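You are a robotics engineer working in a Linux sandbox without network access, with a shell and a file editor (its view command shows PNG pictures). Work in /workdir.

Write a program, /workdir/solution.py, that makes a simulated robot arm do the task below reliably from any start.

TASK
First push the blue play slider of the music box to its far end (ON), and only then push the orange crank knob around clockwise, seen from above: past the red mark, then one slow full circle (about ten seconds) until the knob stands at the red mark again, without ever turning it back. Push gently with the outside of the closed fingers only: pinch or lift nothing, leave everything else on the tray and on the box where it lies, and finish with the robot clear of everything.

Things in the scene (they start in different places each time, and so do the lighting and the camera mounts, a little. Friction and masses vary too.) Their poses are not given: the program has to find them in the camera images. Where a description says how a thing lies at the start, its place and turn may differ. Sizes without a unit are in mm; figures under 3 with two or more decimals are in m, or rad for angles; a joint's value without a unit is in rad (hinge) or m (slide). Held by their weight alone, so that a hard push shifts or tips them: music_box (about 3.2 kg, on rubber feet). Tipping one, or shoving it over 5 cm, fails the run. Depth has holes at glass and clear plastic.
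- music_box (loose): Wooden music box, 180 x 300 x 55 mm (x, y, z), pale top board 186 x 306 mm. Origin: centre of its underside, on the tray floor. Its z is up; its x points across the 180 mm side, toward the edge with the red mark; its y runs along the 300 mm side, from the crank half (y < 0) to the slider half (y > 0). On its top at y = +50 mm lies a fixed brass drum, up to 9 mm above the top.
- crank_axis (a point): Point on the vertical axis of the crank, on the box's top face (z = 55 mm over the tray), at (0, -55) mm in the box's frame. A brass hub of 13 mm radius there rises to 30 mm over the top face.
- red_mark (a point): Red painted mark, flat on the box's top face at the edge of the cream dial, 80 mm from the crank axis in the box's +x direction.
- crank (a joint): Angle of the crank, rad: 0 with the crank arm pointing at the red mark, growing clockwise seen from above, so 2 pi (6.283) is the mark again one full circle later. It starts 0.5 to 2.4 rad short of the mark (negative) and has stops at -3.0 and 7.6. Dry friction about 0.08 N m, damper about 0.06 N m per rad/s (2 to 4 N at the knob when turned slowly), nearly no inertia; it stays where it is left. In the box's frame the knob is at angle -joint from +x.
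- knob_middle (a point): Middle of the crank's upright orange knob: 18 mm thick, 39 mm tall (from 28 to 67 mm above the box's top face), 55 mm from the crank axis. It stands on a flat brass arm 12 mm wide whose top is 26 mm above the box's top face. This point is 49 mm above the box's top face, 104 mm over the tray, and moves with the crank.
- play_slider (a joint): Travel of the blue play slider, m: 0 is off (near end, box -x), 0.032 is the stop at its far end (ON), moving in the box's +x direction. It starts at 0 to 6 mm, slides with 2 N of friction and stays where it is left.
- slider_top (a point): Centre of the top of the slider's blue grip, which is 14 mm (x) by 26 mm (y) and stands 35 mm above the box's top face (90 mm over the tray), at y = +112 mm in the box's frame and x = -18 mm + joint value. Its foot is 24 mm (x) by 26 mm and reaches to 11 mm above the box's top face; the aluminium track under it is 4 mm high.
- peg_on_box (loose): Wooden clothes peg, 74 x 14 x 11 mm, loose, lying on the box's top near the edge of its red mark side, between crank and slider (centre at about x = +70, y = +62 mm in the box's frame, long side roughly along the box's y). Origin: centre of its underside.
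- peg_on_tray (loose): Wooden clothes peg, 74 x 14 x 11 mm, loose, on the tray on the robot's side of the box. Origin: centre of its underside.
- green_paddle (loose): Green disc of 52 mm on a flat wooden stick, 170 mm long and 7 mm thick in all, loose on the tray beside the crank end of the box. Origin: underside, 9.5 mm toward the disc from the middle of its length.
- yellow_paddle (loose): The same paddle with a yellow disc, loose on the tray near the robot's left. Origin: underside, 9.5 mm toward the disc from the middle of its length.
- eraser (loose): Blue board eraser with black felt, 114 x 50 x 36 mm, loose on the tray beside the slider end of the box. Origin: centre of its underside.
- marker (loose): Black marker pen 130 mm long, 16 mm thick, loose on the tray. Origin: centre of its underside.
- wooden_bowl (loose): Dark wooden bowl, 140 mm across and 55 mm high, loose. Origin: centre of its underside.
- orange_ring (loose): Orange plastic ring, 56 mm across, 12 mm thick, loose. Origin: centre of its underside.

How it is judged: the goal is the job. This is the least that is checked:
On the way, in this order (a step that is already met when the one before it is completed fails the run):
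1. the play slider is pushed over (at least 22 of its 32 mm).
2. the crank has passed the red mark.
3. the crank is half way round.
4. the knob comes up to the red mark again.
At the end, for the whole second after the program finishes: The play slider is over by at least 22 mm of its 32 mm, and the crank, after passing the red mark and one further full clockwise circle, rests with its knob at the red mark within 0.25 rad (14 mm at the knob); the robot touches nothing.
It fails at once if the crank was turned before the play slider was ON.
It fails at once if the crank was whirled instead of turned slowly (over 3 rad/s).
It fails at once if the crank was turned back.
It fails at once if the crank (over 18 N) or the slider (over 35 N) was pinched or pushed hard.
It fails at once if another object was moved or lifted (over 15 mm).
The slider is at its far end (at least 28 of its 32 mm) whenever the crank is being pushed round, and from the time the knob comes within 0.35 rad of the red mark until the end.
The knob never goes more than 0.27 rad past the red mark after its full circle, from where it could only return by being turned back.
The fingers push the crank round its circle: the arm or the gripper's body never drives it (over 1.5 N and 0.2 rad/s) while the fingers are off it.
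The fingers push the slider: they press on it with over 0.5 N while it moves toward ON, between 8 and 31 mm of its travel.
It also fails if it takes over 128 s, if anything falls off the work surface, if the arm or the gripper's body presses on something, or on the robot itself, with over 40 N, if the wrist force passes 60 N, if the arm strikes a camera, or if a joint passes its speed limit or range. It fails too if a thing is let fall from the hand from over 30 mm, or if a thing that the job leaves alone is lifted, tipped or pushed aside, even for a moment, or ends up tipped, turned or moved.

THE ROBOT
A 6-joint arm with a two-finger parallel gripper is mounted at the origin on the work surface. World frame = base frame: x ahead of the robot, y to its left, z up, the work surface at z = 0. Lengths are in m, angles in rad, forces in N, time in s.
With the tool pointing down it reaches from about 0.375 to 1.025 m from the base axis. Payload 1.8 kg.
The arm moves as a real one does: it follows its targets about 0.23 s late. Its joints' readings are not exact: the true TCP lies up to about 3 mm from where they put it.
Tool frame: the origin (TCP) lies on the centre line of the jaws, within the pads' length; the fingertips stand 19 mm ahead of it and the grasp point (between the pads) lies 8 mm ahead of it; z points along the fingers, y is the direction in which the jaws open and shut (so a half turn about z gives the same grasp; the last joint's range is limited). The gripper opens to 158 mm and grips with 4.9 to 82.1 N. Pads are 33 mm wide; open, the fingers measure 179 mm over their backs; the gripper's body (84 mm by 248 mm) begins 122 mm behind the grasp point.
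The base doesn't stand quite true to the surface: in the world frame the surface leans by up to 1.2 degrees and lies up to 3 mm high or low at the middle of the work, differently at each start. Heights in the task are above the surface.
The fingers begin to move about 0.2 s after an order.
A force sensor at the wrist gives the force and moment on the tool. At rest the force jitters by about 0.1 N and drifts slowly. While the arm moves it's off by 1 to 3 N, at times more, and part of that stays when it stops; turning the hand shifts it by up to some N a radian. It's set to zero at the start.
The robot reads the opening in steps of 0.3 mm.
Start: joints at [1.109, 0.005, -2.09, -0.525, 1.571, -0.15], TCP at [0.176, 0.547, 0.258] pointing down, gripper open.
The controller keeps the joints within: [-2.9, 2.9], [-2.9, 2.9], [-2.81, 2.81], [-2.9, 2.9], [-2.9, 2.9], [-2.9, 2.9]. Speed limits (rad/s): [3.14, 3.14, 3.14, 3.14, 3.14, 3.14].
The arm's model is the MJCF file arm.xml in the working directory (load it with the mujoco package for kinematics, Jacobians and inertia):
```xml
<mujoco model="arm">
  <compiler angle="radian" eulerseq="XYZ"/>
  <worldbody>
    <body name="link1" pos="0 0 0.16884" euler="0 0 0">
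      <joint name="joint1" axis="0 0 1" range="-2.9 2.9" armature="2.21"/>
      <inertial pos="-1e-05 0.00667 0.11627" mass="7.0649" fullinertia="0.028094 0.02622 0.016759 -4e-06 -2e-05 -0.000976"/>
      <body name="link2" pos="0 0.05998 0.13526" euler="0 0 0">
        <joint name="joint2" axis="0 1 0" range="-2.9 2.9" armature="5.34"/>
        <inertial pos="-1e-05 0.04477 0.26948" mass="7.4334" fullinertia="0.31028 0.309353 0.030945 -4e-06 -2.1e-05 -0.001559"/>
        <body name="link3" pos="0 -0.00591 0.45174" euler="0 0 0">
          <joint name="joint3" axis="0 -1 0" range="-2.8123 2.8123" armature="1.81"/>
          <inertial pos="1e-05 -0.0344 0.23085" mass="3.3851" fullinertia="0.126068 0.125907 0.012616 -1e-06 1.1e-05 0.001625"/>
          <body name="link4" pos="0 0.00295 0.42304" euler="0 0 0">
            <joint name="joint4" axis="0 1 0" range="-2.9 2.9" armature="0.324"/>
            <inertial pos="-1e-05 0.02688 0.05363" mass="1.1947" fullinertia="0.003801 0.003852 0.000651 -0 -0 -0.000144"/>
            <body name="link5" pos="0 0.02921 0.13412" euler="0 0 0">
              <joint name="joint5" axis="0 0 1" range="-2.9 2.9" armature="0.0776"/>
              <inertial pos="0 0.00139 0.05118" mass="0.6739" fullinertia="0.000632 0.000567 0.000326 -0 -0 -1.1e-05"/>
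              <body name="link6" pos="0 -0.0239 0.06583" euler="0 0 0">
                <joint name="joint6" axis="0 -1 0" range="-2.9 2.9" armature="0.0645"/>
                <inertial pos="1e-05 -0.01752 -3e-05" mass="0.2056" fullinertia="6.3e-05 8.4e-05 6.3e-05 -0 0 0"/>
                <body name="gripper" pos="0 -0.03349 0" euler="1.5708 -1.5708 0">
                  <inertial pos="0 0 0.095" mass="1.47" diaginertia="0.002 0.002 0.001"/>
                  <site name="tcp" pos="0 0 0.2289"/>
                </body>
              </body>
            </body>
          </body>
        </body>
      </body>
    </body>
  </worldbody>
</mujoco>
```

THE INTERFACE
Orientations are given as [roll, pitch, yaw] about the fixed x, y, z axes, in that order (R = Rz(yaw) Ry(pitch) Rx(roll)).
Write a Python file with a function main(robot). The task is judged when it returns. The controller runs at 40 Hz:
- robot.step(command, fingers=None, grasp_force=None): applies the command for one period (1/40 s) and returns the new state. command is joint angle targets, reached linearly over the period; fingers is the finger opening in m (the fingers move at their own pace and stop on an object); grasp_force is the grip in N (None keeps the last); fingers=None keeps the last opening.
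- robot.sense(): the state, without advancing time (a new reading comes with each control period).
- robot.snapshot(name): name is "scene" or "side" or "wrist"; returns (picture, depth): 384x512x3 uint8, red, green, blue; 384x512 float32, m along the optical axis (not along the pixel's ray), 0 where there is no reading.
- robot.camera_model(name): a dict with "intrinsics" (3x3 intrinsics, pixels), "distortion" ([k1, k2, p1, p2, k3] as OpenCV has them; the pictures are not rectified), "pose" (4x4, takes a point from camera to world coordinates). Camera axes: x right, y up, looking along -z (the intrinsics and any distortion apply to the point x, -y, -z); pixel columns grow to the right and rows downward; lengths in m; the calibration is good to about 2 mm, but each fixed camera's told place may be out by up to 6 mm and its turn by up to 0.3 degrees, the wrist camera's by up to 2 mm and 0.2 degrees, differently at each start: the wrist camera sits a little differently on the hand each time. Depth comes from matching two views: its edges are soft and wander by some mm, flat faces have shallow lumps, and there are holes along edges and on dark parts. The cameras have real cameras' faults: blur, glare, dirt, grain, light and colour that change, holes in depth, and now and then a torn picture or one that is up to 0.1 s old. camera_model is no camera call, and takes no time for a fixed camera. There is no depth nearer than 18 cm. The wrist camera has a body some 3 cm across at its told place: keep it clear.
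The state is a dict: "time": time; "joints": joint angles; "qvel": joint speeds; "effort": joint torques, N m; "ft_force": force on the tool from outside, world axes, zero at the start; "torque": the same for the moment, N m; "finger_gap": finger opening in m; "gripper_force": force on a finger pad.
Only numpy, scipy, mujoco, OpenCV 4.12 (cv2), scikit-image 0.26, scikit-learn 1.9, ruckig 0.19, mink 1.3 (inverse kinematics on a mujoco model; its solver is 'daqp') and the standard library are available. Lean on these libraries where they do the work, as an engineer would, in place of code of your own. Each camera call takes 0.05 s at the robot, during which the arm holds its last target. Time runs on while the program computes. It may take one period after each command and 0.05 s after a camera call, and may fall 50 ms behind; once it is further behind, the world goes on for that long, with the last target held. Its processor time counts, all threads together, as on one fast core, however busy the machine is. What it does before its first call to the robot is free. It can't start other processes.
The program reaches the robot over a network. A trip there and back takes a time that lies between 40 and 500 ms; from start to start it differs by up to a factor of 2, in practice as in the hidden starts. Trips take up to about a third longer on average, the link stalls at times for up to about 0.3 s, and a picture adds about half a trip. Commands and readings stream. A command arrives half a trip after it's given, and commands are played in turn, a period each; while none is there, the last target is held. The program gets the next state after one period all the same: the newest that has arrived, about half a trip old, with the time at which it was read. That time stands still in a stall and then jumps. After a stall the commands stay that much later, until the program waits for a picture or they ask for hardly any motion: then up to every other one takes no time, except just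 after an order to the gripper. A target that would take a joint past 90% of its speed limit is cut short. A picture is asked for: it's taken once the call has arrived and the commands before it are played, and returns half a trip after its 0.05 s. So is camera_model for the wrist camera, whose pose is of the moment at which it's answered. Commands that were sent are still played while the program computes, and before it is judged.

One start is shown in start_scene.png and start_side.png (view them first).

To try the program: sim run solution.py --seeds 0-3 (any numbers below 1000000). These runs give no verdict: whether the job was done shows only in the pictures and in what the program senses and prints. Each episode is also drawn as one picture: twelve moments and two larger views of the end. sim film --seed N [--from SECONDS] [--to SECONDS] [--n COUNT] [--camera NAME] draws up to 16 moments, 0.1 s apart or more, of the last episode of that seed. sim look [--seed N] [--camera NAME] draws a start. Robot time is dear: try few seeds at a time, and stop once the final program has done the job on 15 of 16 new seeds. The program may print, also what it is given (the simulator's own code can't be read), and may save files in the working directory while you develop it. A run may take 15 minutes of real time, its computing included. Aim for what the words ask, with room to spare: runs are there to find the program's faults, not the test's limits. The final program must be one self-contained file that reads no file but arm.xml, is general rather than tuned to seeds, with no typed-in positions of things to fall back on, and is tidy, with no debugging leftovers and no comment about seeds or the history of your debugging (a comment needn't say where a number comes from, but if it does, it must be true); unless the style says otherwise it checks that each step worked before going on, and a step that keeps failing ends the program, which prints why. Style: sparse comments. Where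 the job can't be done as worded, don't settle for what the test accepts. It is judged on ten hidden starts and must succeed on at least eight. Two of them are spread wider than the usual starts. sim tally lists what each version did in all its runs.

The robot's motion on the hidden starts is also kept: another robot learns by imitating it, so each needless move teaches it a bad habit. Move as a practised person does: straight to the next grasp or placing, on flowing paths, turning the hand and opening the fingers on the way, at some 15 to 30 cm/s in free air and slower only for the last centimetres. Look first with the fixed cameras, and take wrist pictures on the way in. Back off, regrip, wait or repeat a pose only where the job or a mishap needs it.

View /workdir/start_scene.png

View /workdir/start_side.png

```bash
cd /workdir; ls -la; cat arm.xml; sim --help; sim run --help; sim film --help; sim look --help; nproc; python -V
```

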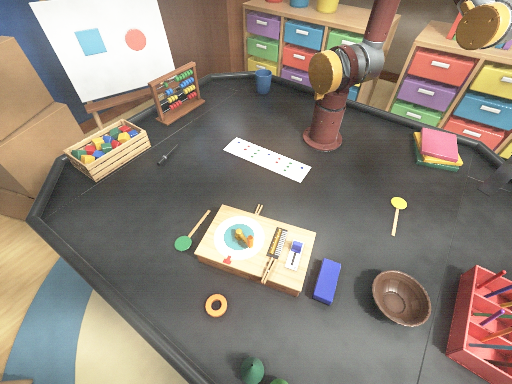

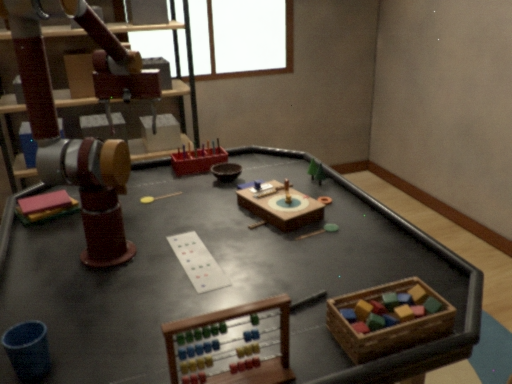

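```text
total 636
drwxr-xr-x  3 agent agent   4096 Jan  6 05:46 .
drwxr-xr-x 23 root  root    4096 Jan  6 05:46 ..
-rw-r--r--  1 agent agent   2087 Jan  1  1970 arm.xml
drwxr-xr-x  2 agent agent   4096 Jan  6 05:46 pics
-rw-r--r--  1 agent agent 343150 Jan  1  1970 start_scene.png
-rw-r--r--  1 agent agent 287858 Jan  1  1970 start_side.png
<mujoco model="arm">
  <compiler angle="radian" eulerseq="XYZ"/>
  <worldbody>
    <body name="link1" pos="0 0 0.16884" euler="0 0 0">
      <joint name="joint1" axis="0 0 1" range="-2.9 2.9" armature="2.21"/>
      <inertial pos="-1e-05 0.00667 0.11627" mass="7.0649" fullinertia="0.028094 0.02622 0.016759 -4e-06 -2e-05 -0.000976"/>
      <body name="link2" pos="0 0.05998 0.13526" euler="0 0 0">
        <joint name="joint2" axis="0 1 0" range="-2.9 2.9" armature="5.34"/>
        <inertial pos="-1e-05 0.04477 0.26948" mass="7.4334" fullinertia="0.31028 0.309353 0.030945 -4e-06 -2.1e-05 -0.001559"/>
        <body name="link3" pos="0 -0.00591 0.45174" euler="0 0 0">
          <joint name="joint3" axis="0 -1 0" range="-2.8123 2.8123" armature="1.81"/>
          <inertial pos="1e-05 -0.0344 0.23085" mass="3.3851" fullinertia="0.126068 0.125907 0.012616 -1e-06 1.1e-05 0.001625"/>
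          <body name="link4" pos="0 0.00295 0.42304" euler="0 0 0">
            <joint name="joint4" axis="0 1 0" range="-2.9 2.9" armature="0.324"/>
            <inertial pos="-1e-05 0.02688 0.05363" mass="1.1947" fullinertia="0.003801 0.003852 0.000651 -0 -0 -0.000144"/>
            <body name="link5" pos="0 0.02921 0.13412" euler="0 0 0">
              <joint name="joint5" axis="0 0 1" range="-2.9 2.9" armature="0.0776"/>
              <inertial pos="0 0.00139 0.05118" mass="0.6739" fullinertia="0.000632 0.000567 0.000326 -0 -0 -1.1e-05"/>
              <body name="link6" pos="0 -0.0239 0.06583" euler="0 0 0">
                <joint name="joint6" axis="0 -1 0" range="-2.9 2.9" armature="0.0645"/>
                <inertial pos="1e-05 -0.01752 -3e-05" mass="0.2056" fullinertia="6.3e-05 8.4e-05 6.3e-05 -0 0 0"/>
                <body name="gripper" pos="0 -0.03349 0" euler="1.5708 -1.5708 0">
                  <inertial pos="0 0 0.095" mass="1.47" diaginertia="0.002 0.002 0.001"/>
                  <site name="tcp" pos="0 0 0.2289"/>
                </body>
              </body>
            </body>
          </body>
        </body>
      </body>
    </body>
  </worldbody>
</mujoco>usage: sim [-h] {run,look,film,tally} ...

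positional arguments:
  {run,look,film,tally}

options:
  -h, --help            show this help message and exit
usage: sim run [-h] [--seeds SEEDS] [--film] program

positional arguments:
  program

options:
  -h, --help     show this help message and exit
  --seeds SEEDS
  --film
usage: sim film [-h] [--seed SEED] [--from START] [--to STOP] [--n N]
                [--camera CAMERA]

options:
  -h, --help       show this help message and exit
  --seed SEED
  --from START
  --to STOP
  --n N
  --camera CAMERA
usage: sim look [-h] [--seed SEED] [--camera CAMERA]

options:
  -h, --help       show this help message and exit
  --seed SEED
  --camera CAMERA
4
Python 3.13.15
```

```bash
cd /workdir; mkdir -p dev data; cat > dev/grab.py <<'E'
import numpy as np, pickle, time, os
def main(robot):
    out={}
    s=robot.sense(); print(s)
    for n in ("scene","side","wrist"):
        t=robot.sense()["time"]
        out[n]=(robot.snapshot(n),robot.camera_model(n))
        print(n,out[n][1],robot.sense()["time"]-t)
    out["state"]=robot.sense()
    k=len([f for f in os.listdir("data") if f.startswith("g")])
    pickle.dump(out,open(f"data/g{k}_{int(time.time()*1e3)%100000}.pkl","wb"))
E
sim run dev/grab.py --seeds 0-1; ls data pics; sim look --seed 2; sim look --seed 3 --camera wrist; sim tally
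```

```text
seed 0: ran (3.28 s)
  peaks (forces smoothed over 0.04 s; joint_speed as a share of its limit): {'wrist_N': 0.72, 'joint_speed': 0.0}
  printed:
    {'time': 0.0, 'joints': array([ 1.10953189,  0.00558256, -2.09968525, -0.51872727,  1.57092864,
           -0.15052534]), 'qvel': array([-0.0035196 ,  0.00651236, -0.00946858,  0.0044838 , -0.00736162,
            0.00033102]), 'effort': array([-2.77782100e-04, -3.88858367e+01,  2.34788393e+01, -5.35632423e+00,
           -1.88553305e-02,  1.19335769e-02]), 'ft_force': array([0., 0., 0.]), 'torque': array([-6.07989976e-05, -8.55461320e-04,  5.17477449e-04]), 'gripper_force': 0.0, 'finger_gap': 0.15779800000000002}
    scene {'intrinsics': array([[263.04,   0.  , 255.5 ],
           [  0.  , 263.04, 191.5 ],
           [  0.  ,   0.  ,   1.  ]]), 'distortion': array([-0.0076,  0.0103,  0.    ,  0.    ,  0.    ]), 'pose': array([[-0.62225878, -0.6085486 ,  0.49240493,  0.92433701],
           [ 0.78263036, -0.49715989,  0.37459546,  0.30833078],
           [ 0.01684443,  0.61846636,  0.78563072,  0.74464988],
           [ 0.        ,  0.        ,  0.        ,  1.        ]])} 0.3667
    side {'intrinsics': array([[487.04,   0.  , 267.66],
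           [  0.  , 487.04, 199.82],
           [  0.  ,   0.  ,   1.  ]]), 'distortion': array([-0.0148,  0.    ,  0.    ,  0.    ,  0.    ]), 'pose': array([[ 0.94169818,  0.13370137, -0.30875309,  0.01478119],
           [-0.33643499,  0.38510311, -0.85936435, -1.44234304],
           [ 0.00400359,  0.91313719,  0.40763272,  0.76416141],
           [ 0.        ,  0.        ,  0.        ,  1.        ]])} 0.5166
    wrist {'intrinsics': array([[309.424,   0.   , 258.628],
           [  0.   , 309.04 , 194.58 ],
           [  0.   ,   0.   ,   1.   ]]), 'distortion': array([-0.05493,  0.06503,  0.00039,  0.0004 , -0.02088]), 'pose': array([[ 0.9520154 ,  0.29532136,  0.08032414,  0.19945331],
           [-0.30604737,  0.91974639,  0.24576734,  0.62594979],
           [-0.00129749, -0.25855729,  0.96599505,  0.45975646],
           [ 0.        ,  0.        ,  0.        ,  1.        ]])} 0.95
seed 1: ran (2.56 s)
  peaks (forces smoothed over 0.04 s; joint_speed as a share of its limit): {'wrist_N': 0.14, 'joint_speed': 0.0}
  printed:
    {'time': 0.0, 'joints': array([ 1.10970959,  0.00552397, -2.09050058, -0.51832585,  1.57099708,
           -0.1504947 ]), 'qvel': array([-3.16221294e-03,  9.67395435e-05, -8.17241663e-04,  2.46951710e-04,
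           -1.43554697e-03,  1.95111438e-03]), 'effort': array([-4.31743377e-01, -3.77524292e+01,  3.11861672e+01, -5.54715473e+00,
           -5.02546604e-03,  2.75099647e-02]), 'ft_force': array([0., 0., 0.]), 'torque': array([0.00991528, 0.00660981, 0.00373619]), 'gripper_force': 0.0, 'finger_gap': 0.15779800000000002}
    scene {'intrinsics': array([[263.04,   0.  , 255.5 ],
           [  0.  , 263.04, 191.5 ],
           [  0.  ,   0.  ,   1.  ]]), 'distortion': array([-0.0076,  0.0103,  0.    ,  0.    ,  0.    ]), 'pose': array([[-0.58070296, -0.61883465,  0.52898747,  0.93882514],
           [ 0.81399578, -0.45248903,  0.36423144,  0.29369401],
           [ 0.01396199,  0.64210385,  0.76649052,  0.69433725],
           [ 0.        ,  0.        ,  0.        ,  1.        ]])} 0.2417
    side {'intrinsics': array([[487.04,   0.  , 267.66],
           [  0.  , 487.04, 199.82],
           [  0.  ,   0.  ,   1.  ]]), 'distortion': array([-0.0148,  0.    ,  0.    ,  0.    ,  0.    ]), 'pose': array([[ 0.93562603,  0.18586718, -0.30009554,  0.02693876],
           [-0.35072462,  0.39326442, -0.84990313, -1.41820746],
           [-0.0399522 ,  0.90044239,  0.43313662,  0.80232333],
           [ 0.        ,  0.        ,  0.        ,  1.        ]])} 0.3416
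    wrist {'intrinsics': array([[309.424,   0.   , 258.628],
           [  0.   , 309.04 , 194.58 ],
           [  0.   ,   0.   ,   1.   ]]), 'distortion': array([-0.05493,  0.06503,  0.00039,  0.0004 , -0.02088]), 'pose': array([[ 9.52065770e-01,  2.96230097e-01,  7.62790842e-02,
             2.00579716e-01],
           [-3.05893392e-01,  9.21956580e-01,  2.37540095e-01,
             6.28454683e-01],
           [ 4.05218597e-05, -2.49487062e-01,  9.68378131e-01,
             4.65998901e-01],
           [ 0.00000000e+00,  0.00000000e+00,  0.00000000e+00,
             1.00000000e+00]])} 0.5834
2 run
data:
g0_99287.pkl
g1_99794.pkl

pics:
picture: /workdir/pics/look_1.png
picture: /workdir/pics/look_2.png
version 1, dev/grab.py: 2 runs, on seeds 0-1; peak wrist force 1 N, highest fall 0 mm, largest shift of a thing to be left alone 0 mm
The program as it stands hasn't run.
```

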